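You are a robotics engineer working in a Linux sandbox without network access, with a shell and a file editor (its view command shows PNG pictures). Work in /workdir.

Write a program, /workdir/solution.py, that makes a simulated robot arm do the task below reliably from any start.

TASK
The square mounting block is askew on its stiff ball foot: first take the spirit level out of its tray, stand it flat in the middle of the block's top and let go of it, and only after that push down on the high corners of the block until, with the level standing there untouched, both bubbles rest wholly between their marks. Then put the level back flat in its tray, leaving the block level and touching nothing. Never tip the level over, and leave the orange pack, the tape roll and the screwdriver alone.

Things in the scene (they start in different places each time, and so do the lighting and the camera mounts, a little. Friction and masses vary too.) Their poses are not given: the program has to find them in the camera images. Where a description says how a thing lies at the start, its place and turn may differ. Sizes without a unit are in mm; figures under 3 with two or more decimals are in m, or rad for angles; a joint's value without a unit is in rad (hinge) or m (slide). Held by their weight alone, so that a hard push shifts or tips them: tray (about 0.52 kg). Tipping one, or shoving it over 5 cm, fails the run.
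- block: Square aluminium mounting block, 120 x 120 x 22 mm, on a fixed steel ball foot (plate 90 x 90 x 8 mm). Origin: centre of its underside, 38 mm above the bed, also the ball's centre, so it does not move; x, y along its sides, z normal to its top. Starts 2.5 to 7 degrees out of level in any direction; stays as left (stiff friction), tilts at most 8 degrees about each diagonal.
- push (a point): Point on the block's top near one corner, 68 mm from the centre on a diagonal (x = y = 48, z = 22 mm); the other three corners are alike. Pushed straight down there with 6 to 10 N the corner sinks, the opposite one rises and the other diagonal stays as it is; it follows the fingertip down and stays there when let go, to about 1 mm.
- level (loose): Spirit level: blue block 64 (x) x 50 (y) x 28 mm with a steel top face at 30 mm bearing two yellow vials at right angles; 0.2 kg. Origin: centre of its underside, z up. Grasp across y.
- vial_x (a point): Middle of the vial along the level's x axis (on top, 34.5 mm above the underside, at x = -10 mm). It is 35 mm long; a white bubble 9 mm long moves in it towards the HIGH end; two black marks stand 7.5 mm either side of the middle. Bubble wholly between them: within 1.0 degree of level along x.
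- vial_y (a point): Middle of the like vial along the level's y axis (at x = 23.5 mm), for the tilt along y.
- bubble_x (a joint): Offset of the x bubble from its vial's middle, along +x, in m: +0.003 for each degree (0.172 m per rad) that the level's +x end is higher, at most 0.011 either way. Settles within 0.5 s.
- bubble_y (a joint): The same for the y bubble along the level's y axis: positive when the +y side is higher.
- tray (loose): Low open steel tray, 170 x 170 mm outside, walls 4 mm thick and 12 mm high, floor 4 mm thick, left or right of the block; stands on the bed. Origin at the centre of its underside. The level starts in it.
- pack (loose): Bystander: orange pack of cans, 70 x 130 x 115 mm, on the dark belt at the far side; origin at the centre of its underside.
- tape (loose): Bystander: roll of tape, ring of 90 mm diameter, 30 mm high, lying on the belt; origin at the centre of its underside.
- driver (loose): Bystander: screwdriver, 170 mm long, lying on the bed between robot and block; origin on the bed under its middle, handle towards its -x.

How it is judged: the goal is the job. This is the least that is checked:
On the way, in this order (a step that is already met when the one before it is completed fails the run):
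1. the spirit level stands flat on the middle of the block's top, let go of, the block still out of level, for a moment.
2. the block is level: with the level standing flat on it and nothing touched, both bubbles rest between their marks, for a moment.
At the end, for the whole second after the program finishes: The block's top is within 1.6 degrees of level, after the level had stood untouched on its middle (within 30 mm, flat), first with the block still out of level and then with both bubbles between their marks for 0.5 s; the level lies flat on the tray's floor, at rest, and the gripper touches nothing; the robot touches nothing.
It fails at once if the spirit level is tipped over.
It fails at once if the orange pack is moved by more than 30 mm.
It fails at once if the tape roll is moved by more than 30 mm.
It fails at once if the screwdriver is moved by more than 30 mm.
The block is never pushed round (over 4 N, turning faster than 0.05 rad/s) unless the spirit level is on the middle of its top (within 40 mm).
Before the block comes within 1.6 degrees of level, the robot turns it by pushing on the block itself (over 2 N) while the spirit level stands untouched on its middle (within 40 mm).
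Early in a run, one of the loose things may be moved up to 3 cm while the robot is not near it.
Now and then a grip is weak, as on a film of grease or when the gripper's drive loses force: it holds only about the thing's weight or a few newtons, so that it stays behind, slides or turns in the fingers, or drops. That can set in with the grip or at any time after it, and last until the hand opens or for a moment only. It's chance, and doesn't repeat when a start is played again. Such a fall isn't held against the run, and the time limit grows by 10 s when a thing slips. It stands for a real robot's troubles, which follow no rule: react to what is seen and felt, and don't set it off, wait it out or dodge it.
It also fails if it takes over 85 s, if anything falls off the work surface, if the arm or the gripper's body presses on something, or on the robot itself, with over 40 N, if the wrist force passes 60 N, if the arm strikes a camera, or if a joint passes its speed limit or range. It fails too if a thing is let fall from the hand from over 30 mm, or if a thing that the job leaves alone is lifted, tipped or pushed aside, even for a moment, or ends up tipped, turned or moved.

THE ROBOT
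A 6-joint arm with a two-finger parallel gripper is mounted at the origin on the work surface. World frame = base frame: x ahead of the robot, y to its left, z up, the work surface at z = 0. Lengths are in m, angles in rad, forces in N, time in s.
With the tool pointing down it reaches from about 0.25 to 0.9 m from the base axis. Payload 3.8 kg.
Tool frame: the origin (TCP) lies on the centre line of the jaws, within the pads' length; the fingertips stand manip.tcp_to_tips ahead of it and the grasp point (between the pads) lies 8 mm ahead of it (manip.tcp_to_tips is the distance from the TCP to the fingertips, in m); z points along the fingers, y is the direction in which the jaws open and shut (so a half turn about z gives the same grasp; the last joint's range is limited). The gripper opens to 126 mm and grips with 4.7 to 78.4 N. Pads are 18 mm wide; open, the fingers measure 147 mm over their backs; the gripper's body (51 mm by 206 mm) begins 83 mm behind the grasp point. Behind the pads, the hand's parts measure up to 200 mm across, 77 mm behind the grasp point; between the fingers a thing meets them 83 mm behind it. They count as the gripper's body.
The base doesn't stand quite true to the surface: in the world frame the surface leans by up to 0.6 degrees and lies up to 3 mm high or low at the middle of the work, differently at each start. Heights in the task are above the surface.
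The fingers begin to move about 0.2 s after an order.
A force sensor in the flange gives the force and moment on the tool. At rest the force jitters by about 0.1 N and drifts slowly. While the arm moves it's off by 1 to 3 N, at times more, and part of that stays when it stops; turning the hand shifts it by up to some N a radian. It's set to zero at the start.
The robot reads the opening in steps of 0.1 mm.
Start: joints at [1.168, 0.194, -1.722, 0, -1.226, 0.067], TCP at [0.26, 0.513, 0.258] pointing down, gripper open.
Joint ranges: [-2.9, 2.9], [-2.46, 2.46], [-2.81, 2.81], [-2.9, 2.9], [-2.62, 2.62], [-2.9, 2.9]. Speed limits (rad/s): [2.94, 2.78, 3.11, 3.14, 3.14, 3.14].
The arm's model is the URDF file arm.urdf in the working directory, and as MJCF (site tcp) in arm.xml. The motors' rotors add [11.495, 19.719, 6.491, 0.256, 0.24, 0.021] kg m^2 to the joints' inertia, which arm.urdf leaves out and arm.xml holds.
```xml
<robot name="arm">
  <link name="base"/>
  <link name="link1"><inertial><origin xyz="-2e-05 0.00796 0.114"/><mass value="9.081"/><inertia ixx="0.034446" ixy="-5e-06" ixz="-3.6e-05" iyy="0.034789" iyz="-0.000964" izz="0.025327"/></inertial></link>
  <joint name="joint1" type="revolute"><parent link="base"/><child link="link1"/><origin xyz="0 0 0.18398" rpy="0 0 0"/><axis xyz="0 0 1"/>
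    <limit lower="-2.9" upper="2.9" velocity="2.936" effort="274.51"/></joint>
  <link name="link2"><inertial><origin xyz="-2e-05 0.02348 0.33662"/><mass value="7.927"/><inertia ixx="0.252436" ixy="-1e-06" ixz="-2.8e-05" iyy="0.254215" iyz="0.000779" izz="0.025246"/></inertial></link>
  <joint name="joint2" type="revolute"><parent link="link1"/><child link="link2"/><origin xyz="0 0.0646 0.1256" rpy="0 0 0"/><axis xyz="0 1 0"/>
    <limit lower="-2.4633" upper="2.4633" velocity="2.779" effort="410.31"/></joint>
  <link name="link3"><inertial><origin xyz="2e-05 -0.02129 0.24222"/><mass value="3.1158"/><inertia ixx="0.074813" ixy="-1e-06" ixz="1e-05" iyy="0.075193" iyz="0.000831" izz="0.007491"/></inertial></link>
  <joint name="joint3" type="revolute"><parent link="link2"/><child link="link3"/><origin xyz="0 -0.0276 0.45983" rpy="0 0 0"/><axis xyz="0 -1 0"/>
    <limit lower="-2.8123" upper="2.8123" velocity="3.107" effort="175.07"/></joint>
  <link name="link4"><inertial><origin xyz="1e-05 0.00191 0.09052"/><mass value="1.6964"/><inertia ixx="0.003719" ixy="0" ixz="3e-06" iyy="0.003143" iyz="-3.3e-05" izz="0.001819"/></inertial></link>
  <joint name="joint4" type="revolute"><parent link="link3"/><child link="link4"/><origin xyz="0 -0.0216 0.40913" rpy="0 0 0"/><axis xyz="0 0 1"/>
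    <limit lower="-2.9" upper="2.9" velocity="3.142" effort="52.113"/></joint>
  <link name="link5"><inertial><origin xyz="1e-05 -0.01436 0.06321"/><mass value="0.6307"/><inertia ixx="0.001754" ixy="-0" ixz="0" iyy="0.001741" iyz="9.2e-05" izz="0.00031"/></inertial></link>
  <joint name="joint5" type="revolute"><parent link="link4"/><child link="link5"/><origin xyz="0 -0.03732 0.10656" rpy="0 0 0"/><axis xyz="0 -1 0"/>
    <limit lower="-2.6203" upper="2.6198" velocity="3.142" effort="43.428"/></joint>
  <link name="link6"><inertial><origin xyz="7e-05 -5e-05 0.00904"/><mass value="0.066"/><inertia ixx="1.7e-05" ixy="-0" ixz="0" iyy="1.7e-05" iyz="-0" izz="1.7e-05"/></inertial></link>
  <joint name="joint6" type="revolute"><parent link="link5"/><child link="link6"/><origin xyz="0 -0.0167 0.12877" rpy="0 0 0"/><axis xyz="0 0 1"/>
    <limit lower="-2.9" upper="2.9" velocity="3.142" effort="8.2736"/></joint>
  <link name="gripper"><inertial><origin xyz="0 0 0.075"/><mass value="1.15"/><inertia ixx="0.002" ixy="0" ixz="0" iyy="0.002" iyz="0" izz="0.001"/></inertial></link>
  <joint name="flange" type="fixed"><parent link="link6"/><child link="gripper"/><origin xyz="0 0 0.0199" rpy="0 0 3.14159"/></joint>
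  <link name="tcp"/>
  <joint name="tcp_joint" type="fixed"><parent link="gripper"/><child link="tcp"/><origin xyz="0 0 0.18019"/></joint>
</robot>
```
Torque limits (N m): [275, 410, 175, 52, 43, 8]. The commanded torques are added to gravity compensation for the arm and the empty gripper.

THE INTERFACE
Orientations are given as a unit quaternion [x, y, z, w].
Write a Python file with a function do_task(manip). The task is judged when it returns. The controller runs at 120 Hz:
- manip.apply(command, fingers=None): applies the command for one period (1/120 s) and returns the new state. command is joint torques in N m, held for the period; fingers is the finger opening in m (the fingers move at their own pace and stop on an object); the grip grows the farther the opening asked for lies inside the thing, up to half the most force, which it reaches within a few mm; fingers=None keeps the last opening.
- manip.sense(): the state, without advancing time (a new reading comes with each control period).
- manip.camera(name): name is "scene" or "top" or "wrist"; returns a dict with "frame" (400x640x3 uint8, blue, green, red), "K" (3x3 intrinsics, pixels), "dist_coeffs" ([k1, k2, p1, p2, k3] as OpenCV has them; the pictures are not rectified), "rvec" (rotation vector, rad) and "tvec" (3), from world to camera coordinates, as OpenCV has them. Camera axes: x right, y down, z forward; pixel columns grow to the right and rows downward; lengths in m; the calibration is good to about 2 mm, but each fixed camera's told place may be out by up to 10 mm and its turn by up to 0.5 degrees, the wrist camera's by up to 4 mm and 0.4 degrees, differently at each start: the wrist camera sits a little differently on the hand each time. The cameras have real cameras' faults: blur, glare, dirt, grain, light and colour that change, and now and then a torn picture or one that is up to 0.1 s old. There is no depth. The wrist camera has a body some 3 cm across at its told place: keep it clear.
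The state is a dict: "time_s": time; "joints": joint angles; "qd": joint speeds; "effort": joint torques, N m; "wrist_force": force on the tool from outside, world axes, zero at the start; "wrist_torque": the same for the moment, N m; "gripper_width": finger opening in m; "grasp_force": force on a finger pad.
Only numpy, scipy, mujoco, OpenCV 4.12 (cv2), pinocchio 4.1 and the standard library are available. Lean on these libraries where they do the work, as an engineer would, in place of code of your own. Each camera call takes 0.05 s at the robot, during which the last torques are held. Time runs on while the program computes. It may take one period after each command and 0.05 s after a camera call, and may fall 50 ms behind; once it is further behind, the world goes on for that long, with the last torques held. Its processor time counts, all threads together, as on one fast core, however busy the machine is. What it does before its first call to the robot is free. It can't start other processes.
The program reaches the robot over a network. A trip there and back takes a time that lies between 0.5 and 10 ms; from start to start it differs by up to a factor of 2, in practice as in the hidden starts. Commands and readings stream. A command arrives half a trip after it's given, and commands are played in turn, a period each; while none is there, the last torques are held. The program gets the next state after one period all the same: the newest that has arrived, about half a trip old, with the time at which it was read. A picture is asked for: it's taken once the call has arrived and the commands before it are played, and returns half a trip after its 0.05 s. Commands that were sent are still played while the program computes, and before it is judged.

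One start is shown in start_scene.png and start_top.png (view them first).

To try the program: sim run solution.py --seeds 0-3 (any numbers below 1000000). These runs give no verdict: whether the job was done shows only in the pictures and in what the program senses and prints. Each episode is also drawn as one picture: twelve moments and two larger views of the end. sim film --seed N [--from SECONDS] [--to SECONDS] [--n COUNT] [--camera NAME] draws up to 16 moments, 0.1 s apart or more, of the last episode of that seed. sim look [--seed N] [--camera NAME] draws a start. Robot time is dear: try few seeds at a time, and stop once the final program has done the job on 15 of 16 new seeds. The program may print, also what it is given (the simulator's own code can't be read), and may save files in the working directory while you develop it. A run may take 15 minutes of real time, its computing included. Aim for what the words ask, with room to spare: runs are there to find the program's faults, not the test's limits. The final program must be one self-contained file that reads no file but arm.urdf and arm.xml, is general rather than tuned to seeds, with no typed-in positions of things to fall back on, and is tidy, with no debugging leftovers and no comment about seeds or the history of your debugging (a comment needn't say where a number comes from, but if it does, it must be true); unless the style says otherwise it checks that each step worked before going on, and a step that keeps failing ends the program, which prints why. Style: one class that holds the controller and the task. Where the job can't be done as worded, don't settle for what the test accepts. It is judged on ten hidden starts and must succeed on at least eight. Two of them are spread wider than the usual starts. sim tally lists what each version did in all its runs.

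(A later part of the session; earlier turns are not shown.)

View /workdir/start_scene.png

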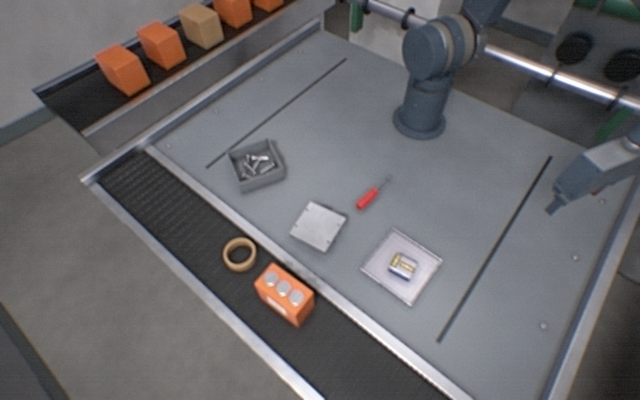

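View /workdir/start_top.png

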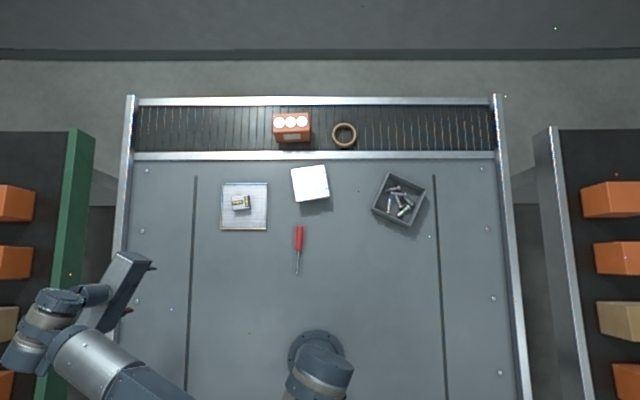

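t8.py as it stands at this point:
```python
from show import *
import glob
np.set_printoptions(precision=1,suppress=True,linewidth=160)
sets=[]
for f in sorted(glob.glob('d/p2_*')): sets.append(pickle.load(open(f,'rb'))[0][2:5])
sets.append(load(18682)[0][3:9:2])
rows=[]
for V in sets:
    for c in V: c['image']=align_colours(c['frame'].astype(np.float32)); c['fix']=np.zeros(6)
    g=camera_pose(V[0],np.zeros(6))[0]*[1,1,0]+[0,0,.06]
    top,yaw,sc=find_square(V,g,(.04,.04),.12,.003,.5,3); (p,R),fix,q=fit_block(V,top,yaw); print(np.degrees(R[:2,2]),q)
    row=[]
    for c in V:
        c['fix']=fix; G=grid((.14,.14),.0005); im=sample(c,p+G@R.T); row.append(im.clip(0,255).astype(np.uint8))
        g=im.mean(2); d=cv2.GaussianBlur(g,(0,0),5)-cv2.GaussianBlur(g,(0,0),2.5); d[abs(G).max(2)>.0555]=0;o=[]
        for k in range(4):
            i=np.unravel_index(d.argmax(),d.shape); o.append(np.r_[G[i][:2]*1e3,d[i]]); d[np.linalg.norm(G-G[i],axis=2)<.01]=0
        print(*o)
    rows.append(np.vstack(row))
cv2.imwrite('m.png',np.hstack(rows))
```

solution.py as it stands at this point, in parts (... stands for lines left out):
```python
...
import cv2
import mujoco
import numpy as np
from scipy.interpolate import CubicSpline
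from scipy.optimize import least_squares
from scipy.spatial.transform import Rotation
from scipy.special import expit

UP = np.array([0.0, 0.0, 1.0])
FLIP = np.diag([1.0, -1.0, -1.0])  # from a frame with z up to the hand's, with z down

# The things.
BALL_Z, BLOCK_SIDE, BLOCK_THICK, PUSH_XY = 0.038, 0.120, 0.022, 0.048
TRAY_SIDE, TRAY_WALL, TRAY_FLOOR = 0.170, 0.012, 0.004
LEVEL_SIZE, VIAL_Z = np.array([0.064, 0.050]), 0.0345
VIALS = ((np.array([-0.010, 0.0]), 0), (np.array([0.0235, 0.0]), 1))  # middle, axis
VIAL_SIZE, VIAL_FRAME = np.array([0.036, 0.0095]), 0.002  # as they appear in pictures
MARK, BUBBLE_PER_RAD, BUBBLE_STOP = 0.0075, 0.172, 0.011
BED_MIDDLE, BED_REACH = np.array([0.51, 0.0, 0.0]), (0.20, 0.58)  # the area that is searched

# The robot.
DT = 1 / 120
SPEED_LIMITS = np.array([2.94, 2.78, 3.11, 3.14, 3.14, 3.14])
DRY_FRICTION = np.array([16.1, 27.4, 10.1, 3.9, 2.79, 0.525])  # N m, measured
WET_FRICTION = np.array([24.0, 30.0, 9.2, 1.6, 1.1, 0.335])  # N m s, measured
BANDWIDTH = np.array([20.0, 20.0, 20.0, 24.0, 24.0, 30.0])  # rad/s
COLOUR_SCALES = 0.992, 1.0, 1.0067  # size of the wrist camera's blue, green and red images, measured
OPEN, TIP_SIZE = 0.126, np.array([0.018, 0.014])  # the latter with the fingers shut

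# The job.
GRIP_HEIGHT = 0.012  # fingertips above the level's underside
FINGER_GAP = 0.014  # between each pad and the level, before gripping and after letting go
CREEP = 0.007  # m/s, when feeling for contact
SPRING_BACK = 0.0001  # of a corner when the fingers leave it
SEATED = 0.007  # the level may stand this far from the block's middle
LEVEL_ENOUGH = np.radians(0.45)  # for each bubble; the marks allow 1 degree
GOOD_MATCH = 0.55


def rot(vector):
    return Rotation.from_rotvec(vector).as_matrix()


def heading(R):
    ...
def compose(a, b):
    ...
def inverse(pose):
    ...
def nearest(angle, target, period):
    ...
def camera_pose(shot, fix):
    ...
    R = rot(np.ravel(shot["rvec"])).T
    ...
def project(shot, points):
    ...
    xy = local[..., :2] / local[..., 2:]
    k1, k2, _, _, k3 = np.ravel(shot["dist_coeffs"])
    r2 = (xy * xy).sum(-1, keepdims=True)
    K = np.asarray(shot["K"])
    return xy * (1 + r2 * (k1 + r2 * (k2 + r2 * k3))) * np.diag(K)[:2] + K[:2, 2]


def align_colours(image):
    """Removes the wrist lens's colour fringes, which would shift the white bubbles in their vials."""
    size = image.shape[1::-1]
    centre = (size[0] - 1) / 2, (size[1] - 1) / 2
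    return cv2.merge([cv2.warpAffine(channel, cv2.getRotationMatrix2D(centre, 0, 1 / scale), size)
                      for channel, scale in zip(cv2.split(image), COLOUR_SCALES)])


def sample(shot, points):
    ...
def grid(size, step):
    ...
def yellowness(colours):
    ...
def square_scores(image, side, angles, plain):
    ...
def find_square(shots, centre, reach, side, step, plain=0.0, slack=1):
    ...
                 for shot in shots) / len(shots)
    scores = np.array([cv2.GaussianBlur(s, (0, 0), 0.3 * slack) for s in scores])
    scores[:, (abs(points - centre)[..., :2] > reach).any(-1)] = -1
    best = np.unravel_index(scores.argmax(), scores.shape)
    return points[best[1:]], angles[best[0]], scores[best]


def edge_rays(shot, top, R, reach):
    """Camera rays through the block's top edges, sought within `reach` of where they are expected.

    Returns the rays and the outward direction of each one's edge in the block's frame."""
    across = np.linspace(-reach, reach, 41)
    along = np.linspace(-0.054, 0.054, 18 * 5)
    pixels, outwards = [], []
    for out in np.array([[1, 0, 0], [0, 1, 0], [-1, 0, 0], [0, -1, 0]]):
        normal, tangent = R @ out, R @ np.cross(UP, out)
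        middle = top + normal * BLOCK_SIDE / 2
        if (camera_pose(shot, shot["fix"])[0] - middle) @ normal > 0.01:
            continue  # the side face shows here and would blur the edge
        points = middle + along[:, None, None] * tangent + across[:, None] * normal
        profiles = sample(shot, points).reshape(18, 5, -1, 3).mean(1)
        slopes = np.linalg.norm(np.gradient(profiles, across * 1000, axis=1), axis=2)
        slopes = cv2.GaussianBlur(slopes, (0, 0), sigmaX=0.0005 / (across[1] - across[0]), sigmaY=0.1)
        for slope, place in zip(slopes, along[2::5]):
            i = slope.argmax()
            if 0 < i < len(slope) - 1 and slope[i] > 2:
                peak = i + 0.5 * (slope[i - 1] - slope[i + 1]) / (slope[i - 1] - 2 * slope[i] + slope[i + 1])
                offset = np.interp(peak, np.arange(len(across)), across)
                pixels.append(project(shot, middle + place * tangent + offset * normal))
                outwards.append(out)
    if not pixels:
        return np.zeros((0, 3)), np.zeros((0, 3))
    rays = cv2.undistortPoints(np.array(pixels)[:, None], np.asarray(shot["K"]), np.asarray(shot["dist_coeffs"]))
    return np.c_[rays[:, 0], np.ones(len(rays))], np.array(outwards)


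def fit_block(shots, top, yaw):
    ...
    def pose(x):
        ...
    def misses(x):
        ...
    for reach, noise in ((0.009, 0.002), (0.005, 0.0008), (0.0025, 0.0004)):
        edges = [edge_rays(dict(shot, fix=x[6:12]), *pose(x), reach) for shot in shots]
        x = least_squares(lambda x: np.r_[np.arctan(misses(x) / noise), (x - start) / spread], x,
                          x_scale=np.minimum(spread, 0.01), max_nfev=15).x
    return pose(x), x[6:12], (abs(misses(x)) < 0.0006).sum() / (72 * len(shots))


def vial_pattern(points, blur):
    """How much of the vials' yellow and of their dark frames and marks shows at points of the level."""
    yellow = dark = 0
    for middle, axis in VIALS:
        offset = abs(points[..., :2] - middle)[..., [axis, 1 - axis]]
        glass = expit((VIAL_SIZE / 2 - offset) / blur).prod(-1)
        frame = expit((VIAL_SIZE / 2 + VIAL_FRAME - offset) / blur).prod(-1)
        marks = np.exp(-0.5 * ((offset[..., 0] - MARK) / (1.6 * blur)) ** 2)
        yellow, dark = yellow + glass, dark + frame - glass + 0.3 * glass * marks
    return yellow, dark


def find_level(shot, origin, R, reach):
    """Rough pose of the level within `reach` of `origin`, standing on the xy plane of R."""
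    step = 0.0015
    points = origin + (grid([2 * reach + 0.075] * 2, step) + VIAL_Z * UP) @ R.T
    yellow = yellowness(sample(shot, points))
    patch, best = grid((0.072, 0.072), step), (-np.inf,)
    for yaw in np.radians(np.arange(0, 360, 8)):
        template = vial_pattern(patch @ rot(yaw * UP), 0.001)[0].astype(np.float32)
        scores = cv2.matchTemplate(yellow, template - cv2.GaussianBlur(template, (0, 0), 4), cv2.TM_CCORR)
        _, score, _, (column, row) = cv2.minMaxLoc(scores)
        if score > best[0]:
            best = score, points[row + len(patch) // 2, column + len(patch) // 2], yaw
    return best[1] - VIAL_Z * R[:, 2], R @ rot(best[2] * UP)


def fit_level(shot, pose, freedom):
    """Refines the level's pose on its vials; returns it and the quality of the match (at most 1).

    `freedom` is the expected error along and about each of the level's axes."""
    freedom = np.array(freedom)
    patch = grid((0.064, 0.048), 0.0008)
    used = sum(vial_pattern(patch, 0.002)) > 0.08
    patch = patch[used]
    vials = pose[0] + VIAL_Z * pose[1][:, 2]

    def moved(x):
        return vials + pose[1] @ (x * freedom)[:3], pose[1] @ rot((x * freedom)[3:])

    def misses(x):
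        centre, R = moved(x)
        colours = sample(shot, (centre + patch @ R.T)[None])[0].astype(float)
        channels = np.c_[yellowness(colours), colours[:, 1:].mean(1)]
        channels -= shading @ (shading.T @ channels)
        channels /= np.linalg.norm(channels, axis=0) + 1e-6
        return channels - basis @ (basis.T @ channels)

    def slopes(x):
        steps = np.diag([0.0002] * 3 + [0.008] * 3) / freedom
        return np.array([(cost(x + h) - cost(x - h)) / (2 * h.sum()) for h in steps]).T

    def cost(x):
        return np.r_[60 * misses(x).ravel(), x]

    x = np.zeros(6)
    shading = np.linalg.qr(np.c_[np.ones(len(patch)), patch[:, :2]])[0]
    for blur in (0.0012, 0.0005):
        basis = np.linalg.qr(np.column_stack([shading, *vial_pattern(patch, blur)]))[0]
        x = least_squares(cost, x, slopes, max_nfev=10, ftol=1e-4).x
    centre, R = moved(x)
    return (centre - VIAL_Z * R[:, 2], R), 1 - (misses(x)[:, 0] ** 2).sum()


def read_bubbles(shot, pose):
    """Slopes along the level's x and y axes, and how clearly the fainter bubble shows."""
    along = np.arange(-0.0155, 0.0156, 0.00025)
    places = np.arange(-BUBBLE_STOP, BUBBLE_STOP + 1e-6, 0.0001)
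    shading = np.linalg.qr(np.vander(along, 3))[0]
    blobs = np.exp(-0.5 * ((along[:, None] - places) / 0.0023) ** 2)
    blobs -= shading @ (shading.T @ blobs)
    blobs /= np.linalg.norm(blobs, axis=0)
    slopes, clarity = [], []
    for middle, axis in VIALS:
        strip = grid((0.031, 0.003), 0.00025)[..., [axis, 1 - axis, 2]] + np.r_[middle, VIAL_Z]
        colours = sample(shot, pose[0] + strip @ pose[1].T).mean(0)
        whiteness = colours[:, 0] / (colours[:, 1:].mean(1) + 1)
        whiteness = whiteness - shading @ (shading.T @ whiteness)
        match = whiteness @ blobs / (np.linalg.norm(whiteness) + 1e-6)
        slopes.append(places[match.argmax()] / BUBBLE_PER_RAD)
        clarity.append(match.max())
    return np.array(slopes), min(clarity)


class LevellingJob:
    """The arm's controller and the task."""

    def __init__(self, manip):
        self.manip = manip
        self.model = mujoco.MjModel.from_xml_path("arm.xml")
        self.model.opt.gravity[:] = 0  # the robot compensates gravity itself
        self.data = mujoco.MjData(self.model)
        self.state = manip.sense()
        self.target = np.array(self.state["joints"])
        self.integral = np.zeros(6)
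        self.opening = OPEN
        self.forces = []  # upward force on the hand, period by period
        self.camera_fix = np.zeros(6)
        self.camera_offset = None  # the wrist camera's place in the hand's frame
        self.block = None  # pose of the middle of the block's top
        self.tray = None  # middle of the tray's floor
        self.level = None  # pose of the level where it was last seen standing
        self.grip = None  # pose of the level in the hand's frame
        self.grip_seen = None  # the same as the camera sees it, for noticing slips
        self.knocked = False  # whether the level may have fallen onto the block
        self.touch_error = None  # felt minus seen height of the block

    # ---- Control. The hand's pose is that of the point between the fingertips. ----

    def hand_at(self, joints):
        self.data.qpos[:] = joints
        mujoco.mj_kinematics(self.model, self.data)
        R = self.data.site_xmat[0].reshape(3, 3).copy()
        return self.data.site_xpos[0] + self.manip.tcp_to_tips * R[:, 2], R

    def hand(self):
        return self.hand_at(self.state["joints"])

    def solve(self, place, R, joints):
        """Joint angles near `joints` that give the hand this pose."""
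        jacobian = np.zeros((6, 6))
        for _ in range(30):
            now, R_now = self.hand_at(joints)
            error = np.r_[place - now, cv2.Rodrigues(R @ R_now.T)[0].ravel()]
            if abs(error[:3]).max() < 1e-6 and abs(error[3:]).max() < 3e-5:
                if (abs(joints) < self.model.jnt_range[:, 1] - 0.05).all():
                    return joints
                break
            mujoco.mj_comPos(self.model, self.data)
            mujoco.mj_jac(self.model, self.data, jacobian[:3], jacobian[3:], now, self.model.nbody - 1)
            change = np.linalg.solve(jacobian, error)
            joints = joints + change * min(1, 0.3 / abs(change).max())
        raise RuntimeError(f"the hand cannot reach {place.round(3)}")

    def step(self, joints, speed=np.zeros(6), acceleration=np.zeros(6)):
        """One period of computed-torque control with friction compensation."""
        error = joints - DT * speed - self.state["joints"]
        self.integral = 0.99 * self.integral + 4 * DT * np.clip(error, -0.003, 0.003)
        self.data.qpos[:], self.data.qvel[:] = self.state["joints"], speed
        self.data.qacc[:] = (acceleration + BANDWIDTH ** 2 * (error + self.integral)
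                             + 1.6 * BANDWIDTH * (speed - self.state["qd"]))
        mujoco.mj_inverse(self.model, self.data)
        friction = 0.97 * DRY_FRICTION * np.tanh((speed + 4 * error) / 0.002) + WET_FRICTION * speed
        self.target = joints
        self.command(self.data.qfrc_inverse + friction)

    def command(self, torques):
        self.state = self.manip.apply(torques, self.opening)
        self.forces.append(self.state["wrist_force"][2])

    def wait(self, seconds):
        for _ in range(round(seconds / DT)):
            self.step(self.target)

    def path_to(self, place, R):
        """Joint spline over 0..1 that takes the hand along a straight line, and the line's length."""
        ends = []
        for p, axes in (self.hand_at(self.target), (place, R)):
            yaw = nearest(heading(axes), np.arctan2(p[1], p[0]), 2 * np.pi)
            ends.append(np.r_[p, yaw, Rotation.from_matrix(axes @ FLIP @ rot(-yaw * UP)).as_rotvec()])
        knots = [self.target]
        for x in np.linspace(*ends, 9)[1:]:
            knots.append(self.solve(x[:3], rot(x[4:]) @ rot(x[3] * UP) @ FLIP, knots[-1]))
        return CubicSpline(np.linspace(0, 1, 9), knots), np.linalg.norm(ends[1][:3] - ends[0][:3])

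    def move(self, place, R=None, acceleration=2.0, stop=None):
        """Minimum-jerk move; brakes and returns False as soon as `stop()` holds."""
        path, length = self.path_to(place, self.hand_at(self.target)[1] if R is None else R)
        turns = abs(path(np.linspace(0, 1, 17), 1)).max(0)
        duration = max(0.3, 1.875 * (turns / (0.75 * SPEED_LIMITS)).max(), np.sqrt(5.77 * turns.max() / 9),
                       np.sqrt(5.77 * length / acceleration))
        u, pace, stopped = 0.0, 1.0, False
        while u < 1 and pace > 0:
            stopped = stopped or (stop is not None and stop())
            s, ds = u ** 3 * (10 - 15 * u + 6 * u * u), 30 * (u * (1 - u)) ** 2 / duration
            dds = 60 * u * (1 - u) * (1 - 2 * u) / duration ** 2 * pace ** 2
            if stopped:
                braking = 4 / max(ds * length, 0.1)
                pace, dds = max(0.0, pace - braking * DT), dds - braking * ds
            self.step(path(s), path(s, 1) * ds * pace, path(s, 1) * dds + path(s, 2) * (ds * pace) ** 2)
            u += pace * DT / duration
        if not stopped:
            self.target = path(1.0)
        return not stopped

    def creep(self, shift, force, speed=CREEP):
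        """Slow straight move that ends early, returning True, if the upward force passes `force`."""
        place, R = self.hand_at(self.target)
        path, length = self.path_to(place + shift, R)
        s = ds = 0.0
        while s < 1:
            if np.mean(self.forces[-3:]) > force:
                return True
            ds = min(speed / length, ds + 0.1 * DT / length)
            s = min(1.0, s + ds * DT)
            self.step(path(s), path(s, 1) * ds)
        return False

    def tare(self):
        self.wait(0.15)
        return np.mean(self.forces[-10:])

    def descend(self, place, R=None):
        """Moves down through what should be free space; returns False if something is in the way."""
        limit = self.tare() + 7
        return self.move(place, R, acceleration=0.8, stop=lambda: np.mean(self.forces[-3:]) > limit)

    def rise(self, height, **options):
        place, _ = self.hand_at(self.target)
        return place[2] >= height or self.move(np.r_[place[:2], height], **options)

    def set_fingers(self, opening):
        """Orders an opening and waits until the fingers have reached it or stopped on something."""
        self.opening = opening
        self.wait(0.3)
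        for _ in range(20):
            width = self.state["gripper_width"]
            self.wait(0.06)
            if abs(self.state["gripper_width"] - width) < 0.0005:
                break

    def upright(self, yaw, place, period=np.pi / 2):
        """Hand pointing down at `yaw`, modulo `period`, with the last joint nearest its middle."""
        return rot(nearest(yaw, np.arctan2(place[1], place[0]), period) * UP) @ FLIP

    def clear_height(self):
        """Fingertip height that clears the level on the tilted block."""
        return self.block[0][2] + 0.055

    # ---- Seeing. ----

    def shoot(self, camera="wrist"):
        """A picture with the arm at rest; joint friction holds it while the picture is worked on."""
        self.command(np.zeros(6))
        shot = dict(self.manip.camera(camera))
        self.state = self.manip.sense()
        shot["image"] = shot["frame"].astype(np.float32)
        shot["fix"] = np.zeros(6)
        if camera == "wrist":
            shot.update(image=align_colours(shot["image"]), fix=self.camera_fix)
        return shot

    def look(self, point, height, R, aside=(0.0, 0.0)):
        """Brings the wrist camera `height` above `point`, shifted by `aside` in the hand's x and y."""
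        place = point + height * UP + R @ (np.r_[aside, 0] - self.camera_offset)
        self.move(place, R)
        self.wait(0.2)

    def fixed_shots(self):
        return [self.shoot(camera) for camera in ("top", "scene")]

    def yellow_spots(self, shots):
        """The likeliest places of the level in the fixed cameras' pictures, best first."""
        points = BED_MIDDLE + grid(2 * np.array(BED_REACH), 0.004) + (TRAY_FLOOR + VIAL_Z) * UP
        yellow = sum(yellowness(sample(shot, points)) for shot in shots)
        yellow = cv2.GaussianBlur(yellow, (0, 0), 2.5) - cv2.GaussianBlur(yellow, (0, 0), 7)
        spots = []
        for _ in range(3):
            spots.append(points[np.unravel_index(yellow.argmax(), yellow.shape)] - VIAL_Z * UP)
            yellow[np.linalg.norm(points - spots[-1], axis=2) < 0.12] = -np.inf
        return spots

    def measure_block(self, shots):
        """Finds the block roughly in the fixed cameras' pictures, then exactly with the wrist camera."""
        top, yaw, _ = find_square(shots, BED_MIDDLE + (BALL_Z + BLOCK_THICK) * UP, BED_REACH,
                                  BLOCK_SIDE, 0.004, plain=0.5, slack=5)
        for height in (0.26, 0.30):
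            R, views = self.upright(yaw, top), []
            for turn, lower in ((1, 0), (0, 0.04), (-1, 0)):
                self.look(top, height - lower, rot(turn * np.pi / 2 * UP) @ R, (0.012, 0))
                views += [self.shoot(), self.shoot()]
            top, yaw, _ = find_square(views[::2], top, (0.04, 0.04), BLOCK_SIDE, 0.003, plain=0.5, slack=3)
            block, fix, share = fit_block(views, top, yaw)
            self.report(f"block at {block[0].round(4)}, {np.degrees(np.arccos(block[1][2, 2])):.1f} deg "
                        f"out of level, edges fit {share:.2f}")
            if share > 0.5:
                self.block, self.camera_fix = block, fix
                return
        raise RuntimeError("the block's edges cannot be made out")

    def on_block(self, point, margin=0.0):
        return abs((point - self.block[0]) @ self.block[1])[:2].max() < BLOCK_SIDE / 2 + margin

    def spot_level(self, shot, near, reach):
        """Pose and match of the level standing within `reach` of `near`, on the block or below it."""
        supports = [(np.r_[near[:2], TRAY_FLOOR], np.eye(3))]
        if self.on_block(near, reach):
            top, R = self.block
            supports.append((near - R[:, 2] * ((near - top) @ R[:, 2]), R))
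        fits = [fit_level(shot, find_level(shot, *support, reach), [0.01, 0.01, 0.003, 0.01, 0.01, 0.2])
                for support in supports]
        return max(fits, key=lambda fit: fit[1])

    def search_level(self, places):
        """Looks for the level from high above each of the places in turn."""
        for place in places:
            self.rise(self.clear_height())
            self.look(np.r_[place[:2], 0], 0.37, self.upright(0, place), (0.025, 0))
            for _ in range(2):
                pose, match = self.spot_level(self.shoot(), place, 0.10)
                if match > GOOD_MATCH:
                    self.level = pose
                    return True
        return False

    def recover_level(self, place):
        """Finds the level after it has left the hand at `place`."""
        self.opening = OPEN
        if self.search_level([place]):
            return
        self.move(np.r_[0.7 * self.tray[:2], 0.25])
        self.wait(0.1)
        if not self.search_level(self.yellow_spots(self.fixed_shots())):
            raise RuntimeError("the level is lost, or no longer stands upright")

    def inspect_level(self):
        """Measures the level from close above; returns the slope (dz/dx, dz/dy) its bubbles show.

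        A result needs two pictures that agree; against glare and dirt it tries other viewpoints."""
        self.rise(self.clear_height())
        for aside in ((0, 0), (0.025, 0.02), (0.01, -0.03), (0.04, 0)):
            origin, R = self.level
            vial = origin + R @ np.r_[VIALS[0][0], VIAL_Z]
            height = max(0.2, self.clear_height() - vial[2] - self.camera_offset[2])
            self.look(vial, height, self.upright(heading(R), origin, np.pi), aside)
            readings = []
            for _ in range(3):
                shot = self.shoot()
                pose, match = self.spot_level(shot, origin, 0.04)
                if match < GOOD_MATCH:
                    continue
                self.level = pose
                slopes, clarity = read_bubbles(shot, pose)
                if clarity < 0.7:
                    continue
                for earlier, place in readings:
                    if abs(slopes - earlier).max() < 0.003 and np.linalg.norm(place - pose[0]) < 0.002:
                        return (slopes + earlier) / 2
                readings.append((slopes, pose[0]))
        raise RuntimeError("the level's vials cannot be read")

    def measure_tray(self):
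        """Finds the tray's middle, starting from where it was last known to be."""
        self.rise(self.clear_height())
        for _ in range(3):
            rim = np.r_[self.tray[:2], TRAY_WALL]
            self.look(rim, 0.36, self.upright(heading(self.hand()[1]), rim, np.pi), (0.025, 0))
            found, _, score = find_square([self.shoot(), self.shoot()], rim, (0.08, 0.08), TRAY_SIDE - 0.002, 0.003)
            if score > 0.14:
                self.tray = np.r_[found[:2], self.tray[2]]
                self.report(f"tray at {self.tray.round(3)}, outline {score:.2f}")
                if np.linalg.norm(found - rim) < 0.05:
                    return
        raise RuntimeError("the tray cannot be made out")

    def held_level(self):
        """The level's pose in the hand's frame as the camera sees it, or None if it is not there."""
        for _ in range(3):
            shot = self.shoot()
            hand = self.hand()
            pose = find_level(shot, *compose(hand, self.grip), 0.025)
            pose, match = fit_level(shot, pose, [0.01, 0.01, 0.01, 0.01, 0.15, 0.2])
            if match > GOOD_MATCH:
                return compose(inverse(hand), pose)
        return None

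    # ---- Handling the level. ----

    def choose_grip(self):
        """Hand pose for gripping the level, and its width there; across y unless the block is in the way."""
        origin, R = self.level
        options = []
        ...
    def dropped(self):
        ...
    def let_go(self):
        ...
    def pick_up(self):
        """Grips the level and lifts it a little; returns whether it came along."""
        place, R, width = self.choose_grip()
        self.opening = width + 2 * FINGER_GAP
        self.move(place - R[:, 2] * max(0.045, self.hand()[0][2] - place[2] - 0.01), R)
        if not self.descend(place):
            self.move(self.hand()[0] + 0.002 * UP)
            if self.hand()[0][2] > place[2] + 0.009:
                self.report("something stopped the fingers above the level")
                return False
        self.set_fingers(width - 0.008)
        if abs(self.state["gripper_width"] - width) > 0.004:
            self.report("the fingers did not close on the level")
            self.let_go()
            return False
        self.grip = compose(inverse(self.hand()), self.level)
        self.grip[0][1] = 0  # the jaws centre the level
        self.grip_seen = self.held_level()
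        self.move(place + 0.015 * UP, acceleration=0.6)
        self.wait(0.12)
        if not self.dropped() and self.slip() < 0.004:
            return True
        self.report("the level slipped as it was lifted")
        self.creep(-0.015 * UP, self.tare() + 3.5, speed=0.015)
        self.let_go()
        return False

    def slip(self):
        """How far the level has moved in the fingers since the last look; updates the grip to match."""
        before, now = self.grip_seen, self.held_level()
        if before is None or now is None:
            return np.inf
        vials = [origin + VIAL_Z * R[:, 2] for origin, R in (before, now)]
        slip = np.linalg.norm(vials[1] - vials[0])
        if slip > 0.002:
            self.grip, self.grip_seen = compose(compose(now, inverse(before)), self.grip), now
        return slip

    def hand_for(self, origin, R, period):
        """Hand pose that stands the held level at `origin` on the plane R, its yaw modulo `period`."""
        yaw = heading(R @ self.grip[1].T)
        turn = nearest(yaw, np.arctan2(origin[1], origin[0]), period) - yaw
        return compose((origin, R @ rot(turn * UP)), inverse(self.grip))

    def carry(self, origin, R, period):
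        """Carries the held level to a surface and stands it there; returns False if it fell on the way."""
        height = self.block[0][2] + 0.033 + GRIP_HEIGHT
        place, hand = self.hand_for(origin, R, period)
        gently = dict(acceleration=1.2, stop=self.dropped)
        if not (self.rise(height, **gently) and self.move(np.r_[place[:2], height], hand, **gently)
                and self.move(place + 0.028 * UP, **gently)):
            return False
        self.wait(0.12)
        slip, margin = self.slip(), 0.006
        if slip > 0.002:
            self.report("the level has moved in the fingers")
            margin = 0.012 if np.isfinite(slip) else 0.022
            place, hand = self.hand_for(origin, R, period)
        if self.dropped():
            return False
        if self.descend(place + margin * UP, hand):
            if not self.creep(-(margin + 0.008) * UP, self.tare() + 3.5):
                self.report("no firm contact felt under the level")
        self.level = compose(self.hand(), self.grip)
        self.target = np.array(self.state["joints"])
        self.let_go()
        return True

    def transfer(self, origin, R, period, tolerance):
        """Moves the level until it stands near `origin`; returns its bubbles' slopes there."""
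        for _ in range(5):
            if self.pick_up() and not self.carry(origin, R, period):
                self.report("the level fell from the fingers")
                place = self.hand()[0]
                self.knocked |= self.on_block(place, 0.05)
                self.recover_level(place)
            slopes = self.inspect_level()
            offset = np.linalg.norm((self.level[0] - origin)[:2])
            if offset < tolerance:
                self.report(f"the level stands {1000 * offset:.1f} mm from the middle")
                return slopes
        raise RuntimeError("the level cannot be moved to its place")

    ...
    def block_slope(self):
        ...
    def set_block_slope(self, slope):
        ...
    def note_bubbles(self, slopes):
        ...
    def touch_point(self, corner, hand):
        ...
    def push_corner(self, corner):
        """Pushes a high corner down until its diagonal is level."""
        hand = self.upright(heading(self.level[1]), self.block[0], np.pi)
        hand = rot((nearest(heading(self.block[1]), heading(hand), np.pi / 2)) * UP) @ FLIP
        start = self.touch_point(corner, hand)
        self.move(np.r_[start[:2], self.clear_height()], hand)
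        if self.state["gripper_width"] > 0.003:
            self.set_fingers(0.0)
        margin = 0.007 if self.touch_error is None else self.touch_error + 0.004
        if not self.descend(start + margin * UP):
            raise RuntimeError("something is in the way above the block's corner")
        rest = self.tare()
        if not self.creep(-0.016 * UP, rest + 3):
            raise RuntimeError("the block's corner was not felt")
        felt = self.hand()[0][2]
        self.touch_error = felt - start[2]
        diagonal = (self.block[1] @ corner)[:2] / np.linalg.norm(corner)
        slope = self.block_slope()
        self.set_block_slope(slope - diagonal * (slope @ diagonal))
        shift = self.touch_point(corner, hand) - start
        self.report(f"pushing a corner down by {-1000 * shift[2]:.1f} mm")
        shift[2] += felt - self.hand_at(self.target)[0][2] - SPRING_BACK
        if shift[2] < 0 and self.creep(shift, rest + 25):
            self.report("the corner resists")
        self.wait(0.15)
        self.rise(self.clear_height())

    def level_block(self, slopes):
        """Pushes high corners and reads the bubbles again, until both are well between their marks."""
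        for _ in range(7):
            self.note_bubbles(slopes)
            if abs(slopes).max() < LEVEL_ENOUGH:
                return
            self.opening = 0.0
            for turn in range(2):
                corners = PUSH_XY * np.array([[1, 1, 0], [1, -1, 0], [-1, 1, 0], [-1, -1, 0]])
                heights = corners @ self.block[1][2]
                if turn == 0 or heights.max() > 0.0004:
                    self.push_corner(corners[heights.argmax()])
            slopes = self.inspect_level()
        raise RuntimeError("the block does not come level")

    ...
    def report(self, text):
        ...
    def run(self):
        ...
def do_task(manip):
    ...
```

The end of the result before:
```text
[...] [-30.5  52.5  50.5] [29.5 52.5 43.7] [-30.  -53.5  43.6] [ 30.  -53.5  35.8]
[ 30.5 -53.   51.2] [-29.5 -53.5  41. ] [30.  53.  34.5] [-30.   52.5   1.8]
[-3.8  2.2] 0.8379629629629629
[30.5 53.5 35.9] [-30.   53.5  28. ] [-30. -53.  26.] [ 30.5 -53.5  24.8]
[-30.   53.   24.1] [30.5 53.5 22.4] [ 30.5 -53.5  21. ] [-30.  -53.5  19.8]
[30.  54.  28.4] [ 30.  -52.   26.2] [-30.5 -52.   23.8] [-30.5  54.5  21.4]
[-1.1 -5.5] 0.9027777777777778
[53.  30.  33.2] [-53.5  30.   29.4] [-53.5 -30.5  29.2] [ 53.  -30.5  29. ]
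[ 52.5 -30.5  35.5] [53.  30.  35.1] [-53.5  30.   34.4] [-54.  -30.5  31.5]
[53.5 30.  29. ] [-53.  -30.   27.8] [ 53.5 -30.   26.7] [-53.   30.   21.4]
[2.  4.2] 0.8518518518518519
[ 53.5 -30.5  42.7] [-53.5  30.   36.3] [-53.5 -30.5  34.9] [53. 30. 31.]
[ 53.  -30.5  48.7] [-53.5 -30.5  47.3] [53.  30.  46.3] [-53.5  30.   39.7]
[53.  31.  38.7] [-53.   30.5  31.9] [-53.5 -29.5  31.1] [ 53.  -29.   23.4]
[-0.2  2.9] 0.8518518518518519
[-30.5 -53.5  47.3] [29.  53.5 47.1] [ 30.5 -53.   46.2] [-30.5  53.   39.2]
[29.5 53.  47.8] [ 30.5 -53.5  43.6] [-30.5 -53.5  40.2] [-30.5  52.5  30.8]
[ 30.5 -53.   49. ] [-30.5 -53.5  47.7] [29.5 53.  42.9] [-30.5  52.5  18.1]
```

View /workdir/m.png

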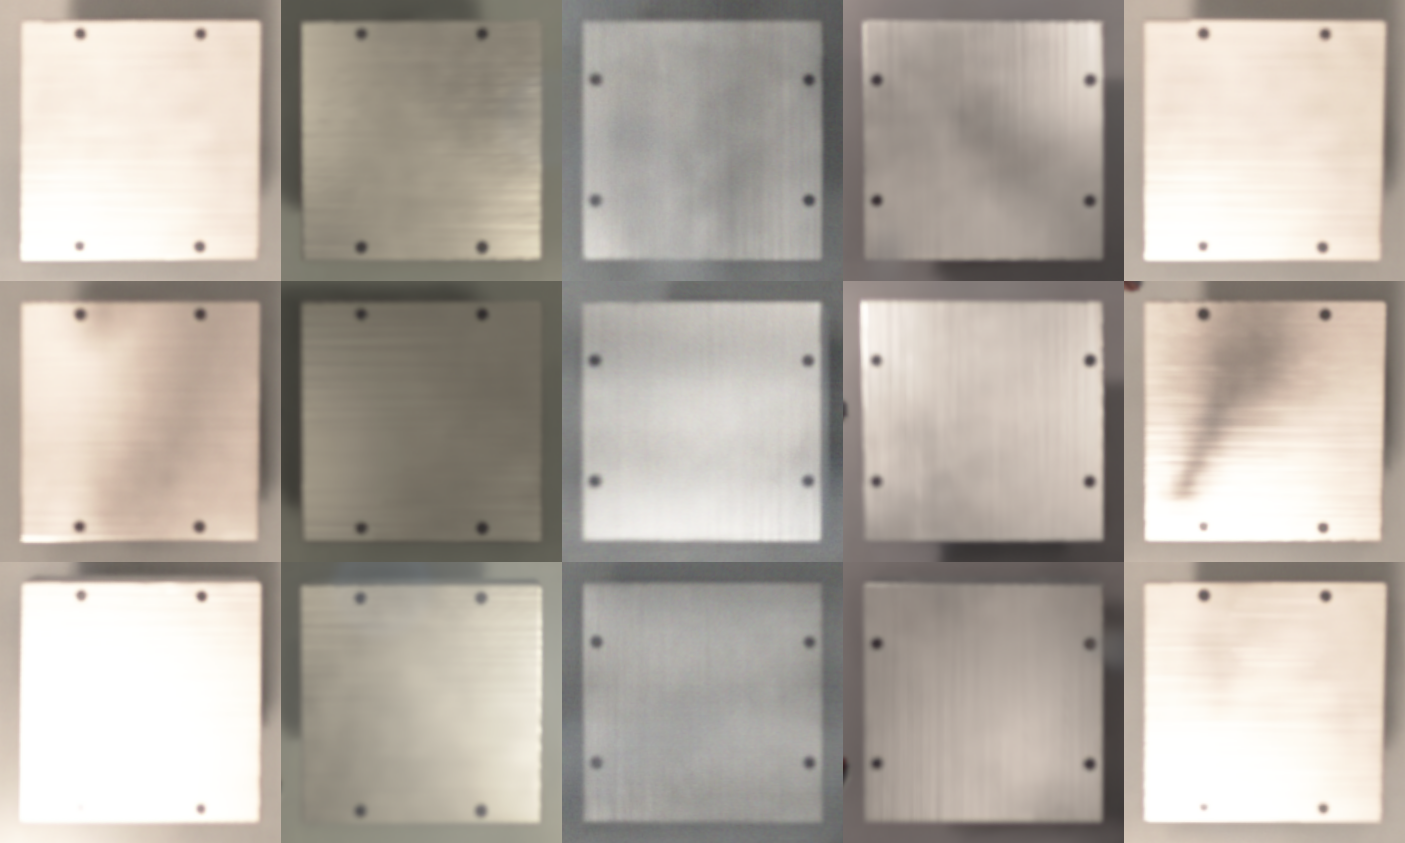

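```bash
cd /workdir; python3 - <<'E'
s=open('solution.py').read()
def between(a,b,new):
    global s
    i=s.index(a); j=s.index(b,i); s=s[:i]+new+s[j:]
def rep(a,b):
    global s
    assert s.count(a)==1,a; s=s.replace(a,b)
rep("TRAY_SIDE, TRAY_WALL","HOLE = np.array([0.053, 0.030, 0.0])  # one of the four in the block's top, as they appear in pictures\nTRAY_SIDE, TRAY_WALL")
rep("OPEN, TIP_SIZE","FREE_ROWS = 308  # below this row the wrist camera sees the gripper's body\nOPEN, TIP_SIZE")
between("def edge_rays(","def vial_pattern(",'''def edge_marks(shot, top, R, reach):
    """Points of the block's top edges, sought within `reach` of where they are expected.

    A mark is a row: pixel (2), direction in the block's frame (3), true distance that way, kind."""
    across = np.linspace(-reach, reach, 41)
    along = np.linspace(-0.054, 0.054, EDGE_POINTS * 5)
    marks = []
    for out in np.array([[1, 0, 0], [0, 1, 0], [-1, 0, 0], [0, -1, 0]]):
        normal, tangent = R @ out, R @ np.cross(UP, out)
        middle = top + normal * BLOCK_SIDE / 2
        if (camera_pose(shot, shot["fix"])[0] - middle) @ normal > 0.01:
            continue  # the side face shows here and would blur the edge
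        points = middle + along[:, None, None] * tangent + across[:, None] * normal
        profiles = sample(shot, points).reshape(EDGE_POINTS, 5, -1, 3).mean(1)
        slopes = np.linalg.norm(np.gradient(profiles, across * 1000, axis=1), axis=2)
        slopes = cv2.GaussianBlur(slopes, (0, 0), sigmaX=0.0005 / (across[1] - across[0]), sigmaY=0.1)
        for slope, place in zip(slopes, along[2::5]):
            i = slope.argmax()
            if 0 < i < len(slope) - 1 and slope[i] > 2:
                offset = np.interp(i + peak_offset(slope[i - 1:i + 2]), np.arange(len(across)), across)
                pixel = project(shot, middle + place * tangent + offset * normal)
                marks.append(np.r_[pixel, out, BLOCK_SIDE / 2, EDGE])
    return marks


def hole_marks(shot, top, R):
    """Marks for the bolt holes, which glare does not shift; they may lie along either pair of sides."""
    step, rim, marks = 0.0003, 10, []
    patch = grid((0.012, 0.012), step)
    for hole in (hole * [x, y, 1] for hole in (HOLE, HOLE[[1, 0, 2]]) for x in (-1, 1) for y in (-1, 1)):
        grey = cv2.GaussianBlur(sample(shot, top + (hole + patch) @ R.T)[..., 1], (0, 0), 0.0009 / step)
        core = grey[rim:-rim, rim:-rim]
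        row, column = np.add(np.unravel_index(core.argmin(), core.shape), rim)
        around = grey[[row - rim, row + rim, row, row], [column, column, column - rim, column + rim]]
        lines = grey[row, column - 1:column + 2], grey[row - 1:row + 2, column]
        if around.min() > 1.12 * grey[row, column] + 4 and all(line.argmin() == 1 for line in lines):
            offset = patch[row, column] + step * np.r_[peak_offset(lines[0]), peak_offset(lines[1]), 0]
            pixel = project(shot, top + R @ (hole + offset))
            marks += [np.r_[pixel, axis, hole @ axis, BOLT_HOLE] for axis in np.eye(3)[:2]]
    return marks


def fit_block(shots, top, yaw):
    """Fits the block's pose and the wrist camera's mounting error to several pictures.

    Returns the pose of the top's middle, the camera correction and the share of edge points that fit."""
    # Unknowns: ball centre, tilt about x and y, yaw, camera correction, glare's growth of each outline.
    start = np.r_[top[:2], BALL_Z, 0, 0, yaw, np.zeros(6 + len(shots))]
    spread = np.r_[1, 1, 0.002, 0.1, 0.1, 1, [0.002] * 3, [0.004] * 3, [0.0003] * len(shots)]

    def pose(x):
        R = rot([x[3], x[4], 0]) @ rot(x[5] * UP)
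        return x[:3] + R[:, 2] * BLOCK_THICK, R

    def misses(x):
        top, R = pose(x)
        errors = []
        for shot, mark, ray, growth in zip(shots, marks, rays, x[12:]):
            place, axes = camera_pose(shot, x[6:12])
            place, ray = (place - top) @ R, ray @ axes.T @ R
            hits = place - ray * (place[2] / ray[:, 2:])
            errors.append((hits * mark[:, 2:5]).sum(1) - mark[:, 5] - growth * (mark[:, 6] == EDGE))
        return np.concatenate(errors)

    x = start
    for reach, noise in ((0.009, 0.002), (0.005, 0.001), (0.003, 0.0006), (0.0025, 0.0004)):
        fixed = [dict(shot, fix=x[6:12]) for shot in shots]
        marks = [np.reshape(edge_marks(shot, *pose(x), reach) + hole_marks(shot, *pose(x)), (-1, 7))
                 for shot in fixed]
        rays = [pixel_rays(shot, mark[:, :2]) for shot, mark in zip(shots, marks)]
        edge = np.concatenate(marks)[:, 6] == EDGE
        weights = np.where(edge, 0.4, 3.0)
        x = least_squares(lambda x: np.r_[weights * np.arctan(misses(x) / noise), (x - start) / spread], x,
                          x_scale=np.minimum(spread, 0.01), max_nfev=12).x
    return pose(x), x[6:12], (abs(misses(x))[edge] < 0.001).sum() / (4 * EDGE_POINTS * len(shots))


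''')
rep("def align_colours(",'''def pixel_rays(shot, pixels):
    """Rays through pixels, in the camera's frame."""
    if len(pixels) == 0:
        return np.zeros((0, 3))
    rays = cv2.undistortPoints(pixels[:, None].copy(), np.asarray(shot["K"]), np.asarray(shot["dist_coeffs"]))
    return np.c_[rays[:, 0], np.ones(len(rays))]


def peak_offset(values):
    """Where the parabola through three evenly spaced values has its vertex, from the middle one."""
    return 0.5 * (values[0] - values[2]) / (values[0] - 2 * values[1] + values[2])


def align_colours(''')
rep("GOOD_MATCH = 0.55\n","GOOD_MATCH = 0.55  # of the vials' pattern\nEDGE_POINTS = 18  # sought along each side of the block\nEDGE, BOLT_HOLE = 0, 1  # kinds of marks on the block\n")
rep("def find_level(shot, origin, R, reach):","def find_level(shot, origin, R, reach, yaws=range(0, 360, 8)):")
rep("np.radians(np.arange(0, 360, 8))","np.radians(yaws)")
rep('''    used = sum(vial_pattern(patch, 0.002)) > 0.08
    patch = patch[used]
    vials = pose[0] + VIAL_Z * pose[1][:, 2]
''','''    vials = pose[0] + VIAL_Z * pose[1][:, 2]
    visible = project(shot, vials + patch @ pose[1].T)[..., 1] < FREE_ROWS
    patch = patch[visible & (sum(vial_pattern(patch, 0.002)) > 0.08)]
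    if len(patch) < 500:
        return pose, 0.0
''')
rep("rot(turn * np.pi / 2 * UP) @ R, (0.012, 0))","rot(turn * np.pi / 2 * UP) @ R, (0.06, 0))")
rep("((1, 0), (0, 0.04), (-1, 0))","((1, 0), (0, 0.02), (-1, 0))")
rep("if share > 0.5:","if share > 0.4:")
between("    def held_level(self):","    # ---- Handling",'''    def held_vials(self):
        """Where the held level's vials appear, in the hand's xy plane; None if they do not show."""
        shot = self.shoot()
        hand = self.hand()
        pose = find_level(shot, *compose(hand, self.grip), 0.02, yaws=[0])
        pose, match = fit_level(shot, pose, [0.01, 0.01, 0.0001, 0.001, 0.001, 0.1])
        return compose(inverse(hand), pose)[0][:2] if match > 0.4 else None

    def slipped(self):
        """Whether the level has moved in the fingers since it was gripped, by two pictures out of two."""
        for _ in range(2):
            now = self.held_vials()
            if now is not None and any(np.linalg.norm(now - seen) < 0.0012 for seen in self.grip_seen):
                return False
        return True

''')
between("    def slip(self):","    def hand_for","")
rep("self.grip_seen = None  # the same as the camera sees it, for noticing slips","self.grip_seen = []  # where the camera saw its vials just after gripping")
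rep("self.grip_seen = self.held_level()","self.grip_seen = [seen for seen in (self.held_vials(), self.held_vials()) if seen is not None]")
rep("self.slip() < 0.004","not self.slipped()")
between("    def carry(","    def transfer(",'''    def carry(self, origin, R, period):
        """Carries the held level to a surface and stands it there; returns False if it fell on the way."""
        height = self.block[0][2] + 0.034 + GRIP_HEIGHT
        place, hand = self.hand_for(origin, R, period)
        gently = dict(acceleration=1.2, stop=self.dropped)
        if not (self.rise(height, **gently) and self.move(np.r_[place[:2], height], hand, **gently)):
            return False
        margin = 0.022 if self.slipped() else 0.006
        if self.dropped():
            return False
        if margin > 0.006:
            self.report("the level has moved in the fingers")
        if not self.land(place, margin, 0.008, 3.5):
            self.report("no firm contact felt under the level")
        if self.dropped():
            return False
        self.level = compose(self.hand(), self.grip)
        self.let_go()
        return True

''')
between("    def descend(","    def rise(",'''    def descend(self, place, force):
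        """Moves down briskly; returns False if the upward force passes `force` on the way."""
        return self.move(place, acceleration=0.7, stop=lambda: np.mean(self.forces[-3:]) > force)

    def land(self, place, margin, overrun, force):
        """Comes down to `margin` above `place`, then feels for contact; returns whether there was one."""
        self.rest_force = self.tare()
        if not self.descend(place + margin * UP, self.rest_force + force + 1.5):
            self.move(self.hand()[0] + 0.003 * UP)
        self.wait(0.05)
        return self.creep(place - overrun * UP - self.hand_at(self.target)[0], self.rest_force + force)

''')
rep("        self.camera_fix = np.zeros(6)\n","        self.rest_force = 0.0  # its reading before the latest landing\n        self.camera_fix = np.zeros(6)\n")
rep("if not self.descend(place):","if not self.descend(place, self.tare() + 6):")
between("        hand = self.upright(heading(self.level[1]), self.block[0], np.pi)","        start = self.touch","        hand = self.upright(heading(self.block[1]), self.block[0])\n")
between("        margin = 0.007 if self.touch_error","        felt =",'''        margin = 0.007 if self.touch_error is None else self.touch_error + 0.005
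        if not self.land(start, margin, 0.009, 3.0):
            raise RuntimeError("the block's corner was not felt")
''')
rep("rest + 25","self.rest_force + 25")
rep("            for turn in range(2):\n                corners = PUSH_XY * np.array([[1, 1, 0], [1, -1, 0], [-1, 1, 0], [-1, -1, 0]])\n","            for turn in range(2):\n")
rep('''marks."""
        for _ in range(7):''','''marks."""
        corners = PUSH_XY * np.array([[1, 1, 0], [1, -1, 0], [-1, 1, 0], [-1, -1, 0]])
        for _ in range(7):''')
open('solution.py','w').write(s)
h=open('hook.txt').read()
i=h.index('def slip(');j=h.index('def read_b')
h=h[:i]+'''def slip(self):
    r = _slip(self); HV.append(None if r is None else (r*1000).round(1).tolist()); return r
HV = []
'''+h[j:]
h=h.replace('LevellingJob.slip','LevellingJob.held_vials').replace(".round(1))\n",".round(1), 'held', HV)\n")
h+='''
_push = LevellingJob.push_corner
def push(self, c):
    _push(self, c); self.report(f'    touch error {self.touch_error*1000:.1f}')
LevellingJob.push_corner = push
'''
open('hook.txt','w').write(h)
E
python3 t8.py | grep -v '\] \['; cat solution.py hook.txt > dev.py; sim run dev.py --seeds 0-3
```

```text
[-0.8  5.1] 0.8796296296296297
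[-3.6  2.4] 0.8240740740740741
[-0.7 -5.2] 0.9166666666666666
[1.7 4.5] 0.8935185185185185
[-0.9  5. ] 0.9120370370370371
seed 0: ran (54.28 s, 4.42 s of it while the program computed)
  peaks (forces smoothed over 0.04 s; joint_speed as a share of its limit): {'wrist_N': 6.99, 'joint_speed': 0.74}
  printed:
      5.7 s  block at [ 0.5758 -0.0668  0.0609], 5.3 deg out of level, edges fit 0.83
     18.4 s  the level stands 1.1 mm from the middle
     18.4 s  bubbles show [ 0.4  -3.66] deg, expected [ 0.24 -5.26]
     21.0 s  pushing a corner down by 4.7 mm
     22.3 s      touch error 1.1
     24.4 s  pushing a corner down by 4.7 mm
     25.7 s      touch error 0.9
     27.0 s  bubbles show [ 0.28 -0.83] deg, expected [ 0.02 -0.04]
     29.5 s  pushing a corner down by 1.0 mm
     30.2 s      touch error 0.6
     32.4 s  pushing a corner down by 0.5 mm
     33.0 s      touch error 0.6
     34.3 s  bubbles show [-0.1  -0.43] deg, expected [ 0. -0.]
     35.8 s  tray at [0.569 0.258 0.006], outline 0.22
     37.5 s  bubbles show [-0.07 -0.43] deg, expected [-0.1  -0.43]
     40.4 s  the level slipped as it was lifted
     52.8 s  the level stands 0.6 mm from the middle
     52.8 s  done: the block is level and the level is back in its tray
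    key 18682 fix [-1.  -1.8  0.6  2.9  1.4  0.6] held [[0.3, 0.6], [0.3, 0.6], [0.3, 0.6], [-0.1, 0.5], [0.4, 0.4], [0.3, 0.4], [4.5, 1.0], [4.5, 1.0], [0.2, 0.4], [0.2, 0.4], [0.2, 0.5], [0.2, 0.5]]
seed 1: ran (38.82 s, 3.37 s of it while the program computed)
  peaks (forces smoothed over 0.04 s; joint_speed as a share of its limit): {'wrist_N': 7.08, 'joint_speed': 0.74}
  printed:
      5.3 s  block at [0.563  0.0363 0.0593], 3.0 deg out of level, edges fit 0.93
     17.5 s  the level stands 0.7 mm from the middle
     17.5 s  bubbles show [ 2.83 -1.83] deg, expected [ 2.2  -1.99]
     20.3 s  pushing a corner down by 4.4 mm
     21.5 s      touch error -0.6
     23.7 s  pushing a corner down by 1.0 mm
     24.4 s      touch error -0.8
     25.9 s  bubbles show [ 0.12 -0.  ] deg, expected [ 0.01 -0.01]
     27.3 s  tray at [ 0.597  0.293 -0.001], outline 0.21
     28.9 s  bubbles show [ 0.13 -0.  ] deg, expected [0.12 0.  ]
     37.3 s  the level stands 0.7 mm from the middle
     37.3 s  done: the block is level and the level is back in its tray
    key 7791 fix [ 2.3 -0.5 -0.8  4.4  2.5  0.1] held [[-0.6, -0.1], [-0.6, -0.1], [-0.6, -0.1], [-0.6, -0.0], [-0.2, -0.1], [-0.2, -0.1], [-0.2, -0.1], [-0.2, -0.0]]
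seed 2: ran (51.07 s, 3.85 s of it while the program computed)
  peaks (forces smoothed over 0.04 s; joint_speed as a share of its limit): {'wrist_N': 6.66, 'joint_speed': 0.74}
  printed:
      6.0 s  block at [ 0.562  -0.042   0.0584], 4.3 deg out of level, edges fit 0.75
     17.7 s  the level stands 0.5 mm from the middle
     17.7 s  bubbles show [ 1.27 -3.66] deg, expected [ 1.73 -3.9 ]
     20.3 s  pushing a corner down by 4.6 mm
     21.6 s      touch error 0.5
     23.8 s  pushing a corner down by 2.6 mm
     24.7 s      touch error -0.0
     26.0 s  bubbles show [ 0.03 -0.67] deg, expected [ 0.01 -0.02]
     28.4 s  pushing a corner down by 0.6 mm
     29.1 s      touch error 0.3
     31.3 s  pushing a corner down by 0.6 mm
     32.0 s      touch error -0.3
     33.2 s  bubbles show [-0.   -0.43] deg, expected [ 0. -0.]
     34.7 s  tray at [0.531 0.252 0.003], outline 0.22
     36.4 s  bubbles show [-0.   -0.47] deg, expected [ 0.   -0.43]
     39.2 s  pushing a corner down by 0.4 mm
     39.9 s      touch error -0.3
     41.1 s  bubbles show [-0.   -0.43] deg, expected [ 0.23 -0.23]
     49.6 s  the level stands 0.2 mm from the middle
     49.6 s  done: the block is level and the level is back in its tray
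    key 30432 fix [-0.6 -2.2 -2.1  1.4 -1.4 -0.2] held [[0.3, -0.3], [0.3, -0.3], [0.3, -0.2], [0.3, -0.2], [-0.2, -0.2], [-0.2, -0.2], [-0.2, -0.2], [-0.2, -0.2]]
seed 3: ran (41.27 s, 3.25 s of it while the program computed)
  peaks (forces smoothed over 0.04 s; joint_speed as a share of its limit): {'wrist_N': 7.57, 'joint_speed': 0.74}
  printed:
      6.0 s  block at [ 0.5411 -0.0751  0.0587], 2.3 deg out of level, edges fit 0.93
     20.2 s  the level stands 0.3 mm from the middle
     20.2 s  bubbles show [-2.5   1.63] deg, expected [-1.77  1.43]
     23.4 s  pushing a corner down by 3.9 mm
     24.6 s      touch error -2.7
     26.6 s  pushing a corner down by 0.8 mm
     27.3 s      touch error -2.1
     28.6 s  bubbles show [-0.27 -0.33] deg, expected [-0.01  0.01]
     30.0 s  tray at [ 0.552 -0.346 -0.004], outline 0.21
     31.7 s  bubbles show [-0.27 -0.33] deg, expected [-0.27 -0.33]
     39.8 s  the level stands 0.4 mm from the middle
     39.8 s  done: the block is level and the level is back in its tray
    key 13885 fix [-0.4  1.1 -1.1  3.8  2.3  0.6] held [[-0.9, 0.1], [-0.9, 0.1], [-0.9, 0.1], [-0.0, -0.1], [-0.2, 0.1], [-0.2, 0.0], [-0.2, 0.1], [-0.1, -0.0]]
seed 0 drawn, picture: /workdir/pics/film_27_0.png
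seed 1 drawn, picture: /workdir/pics/film_27_1.png
seed 2 drawn, picture: /workdir/pics/film_27_2.png
seed 3 drawn, picture: /workdir/pics/film_27_3.png
4 run
```

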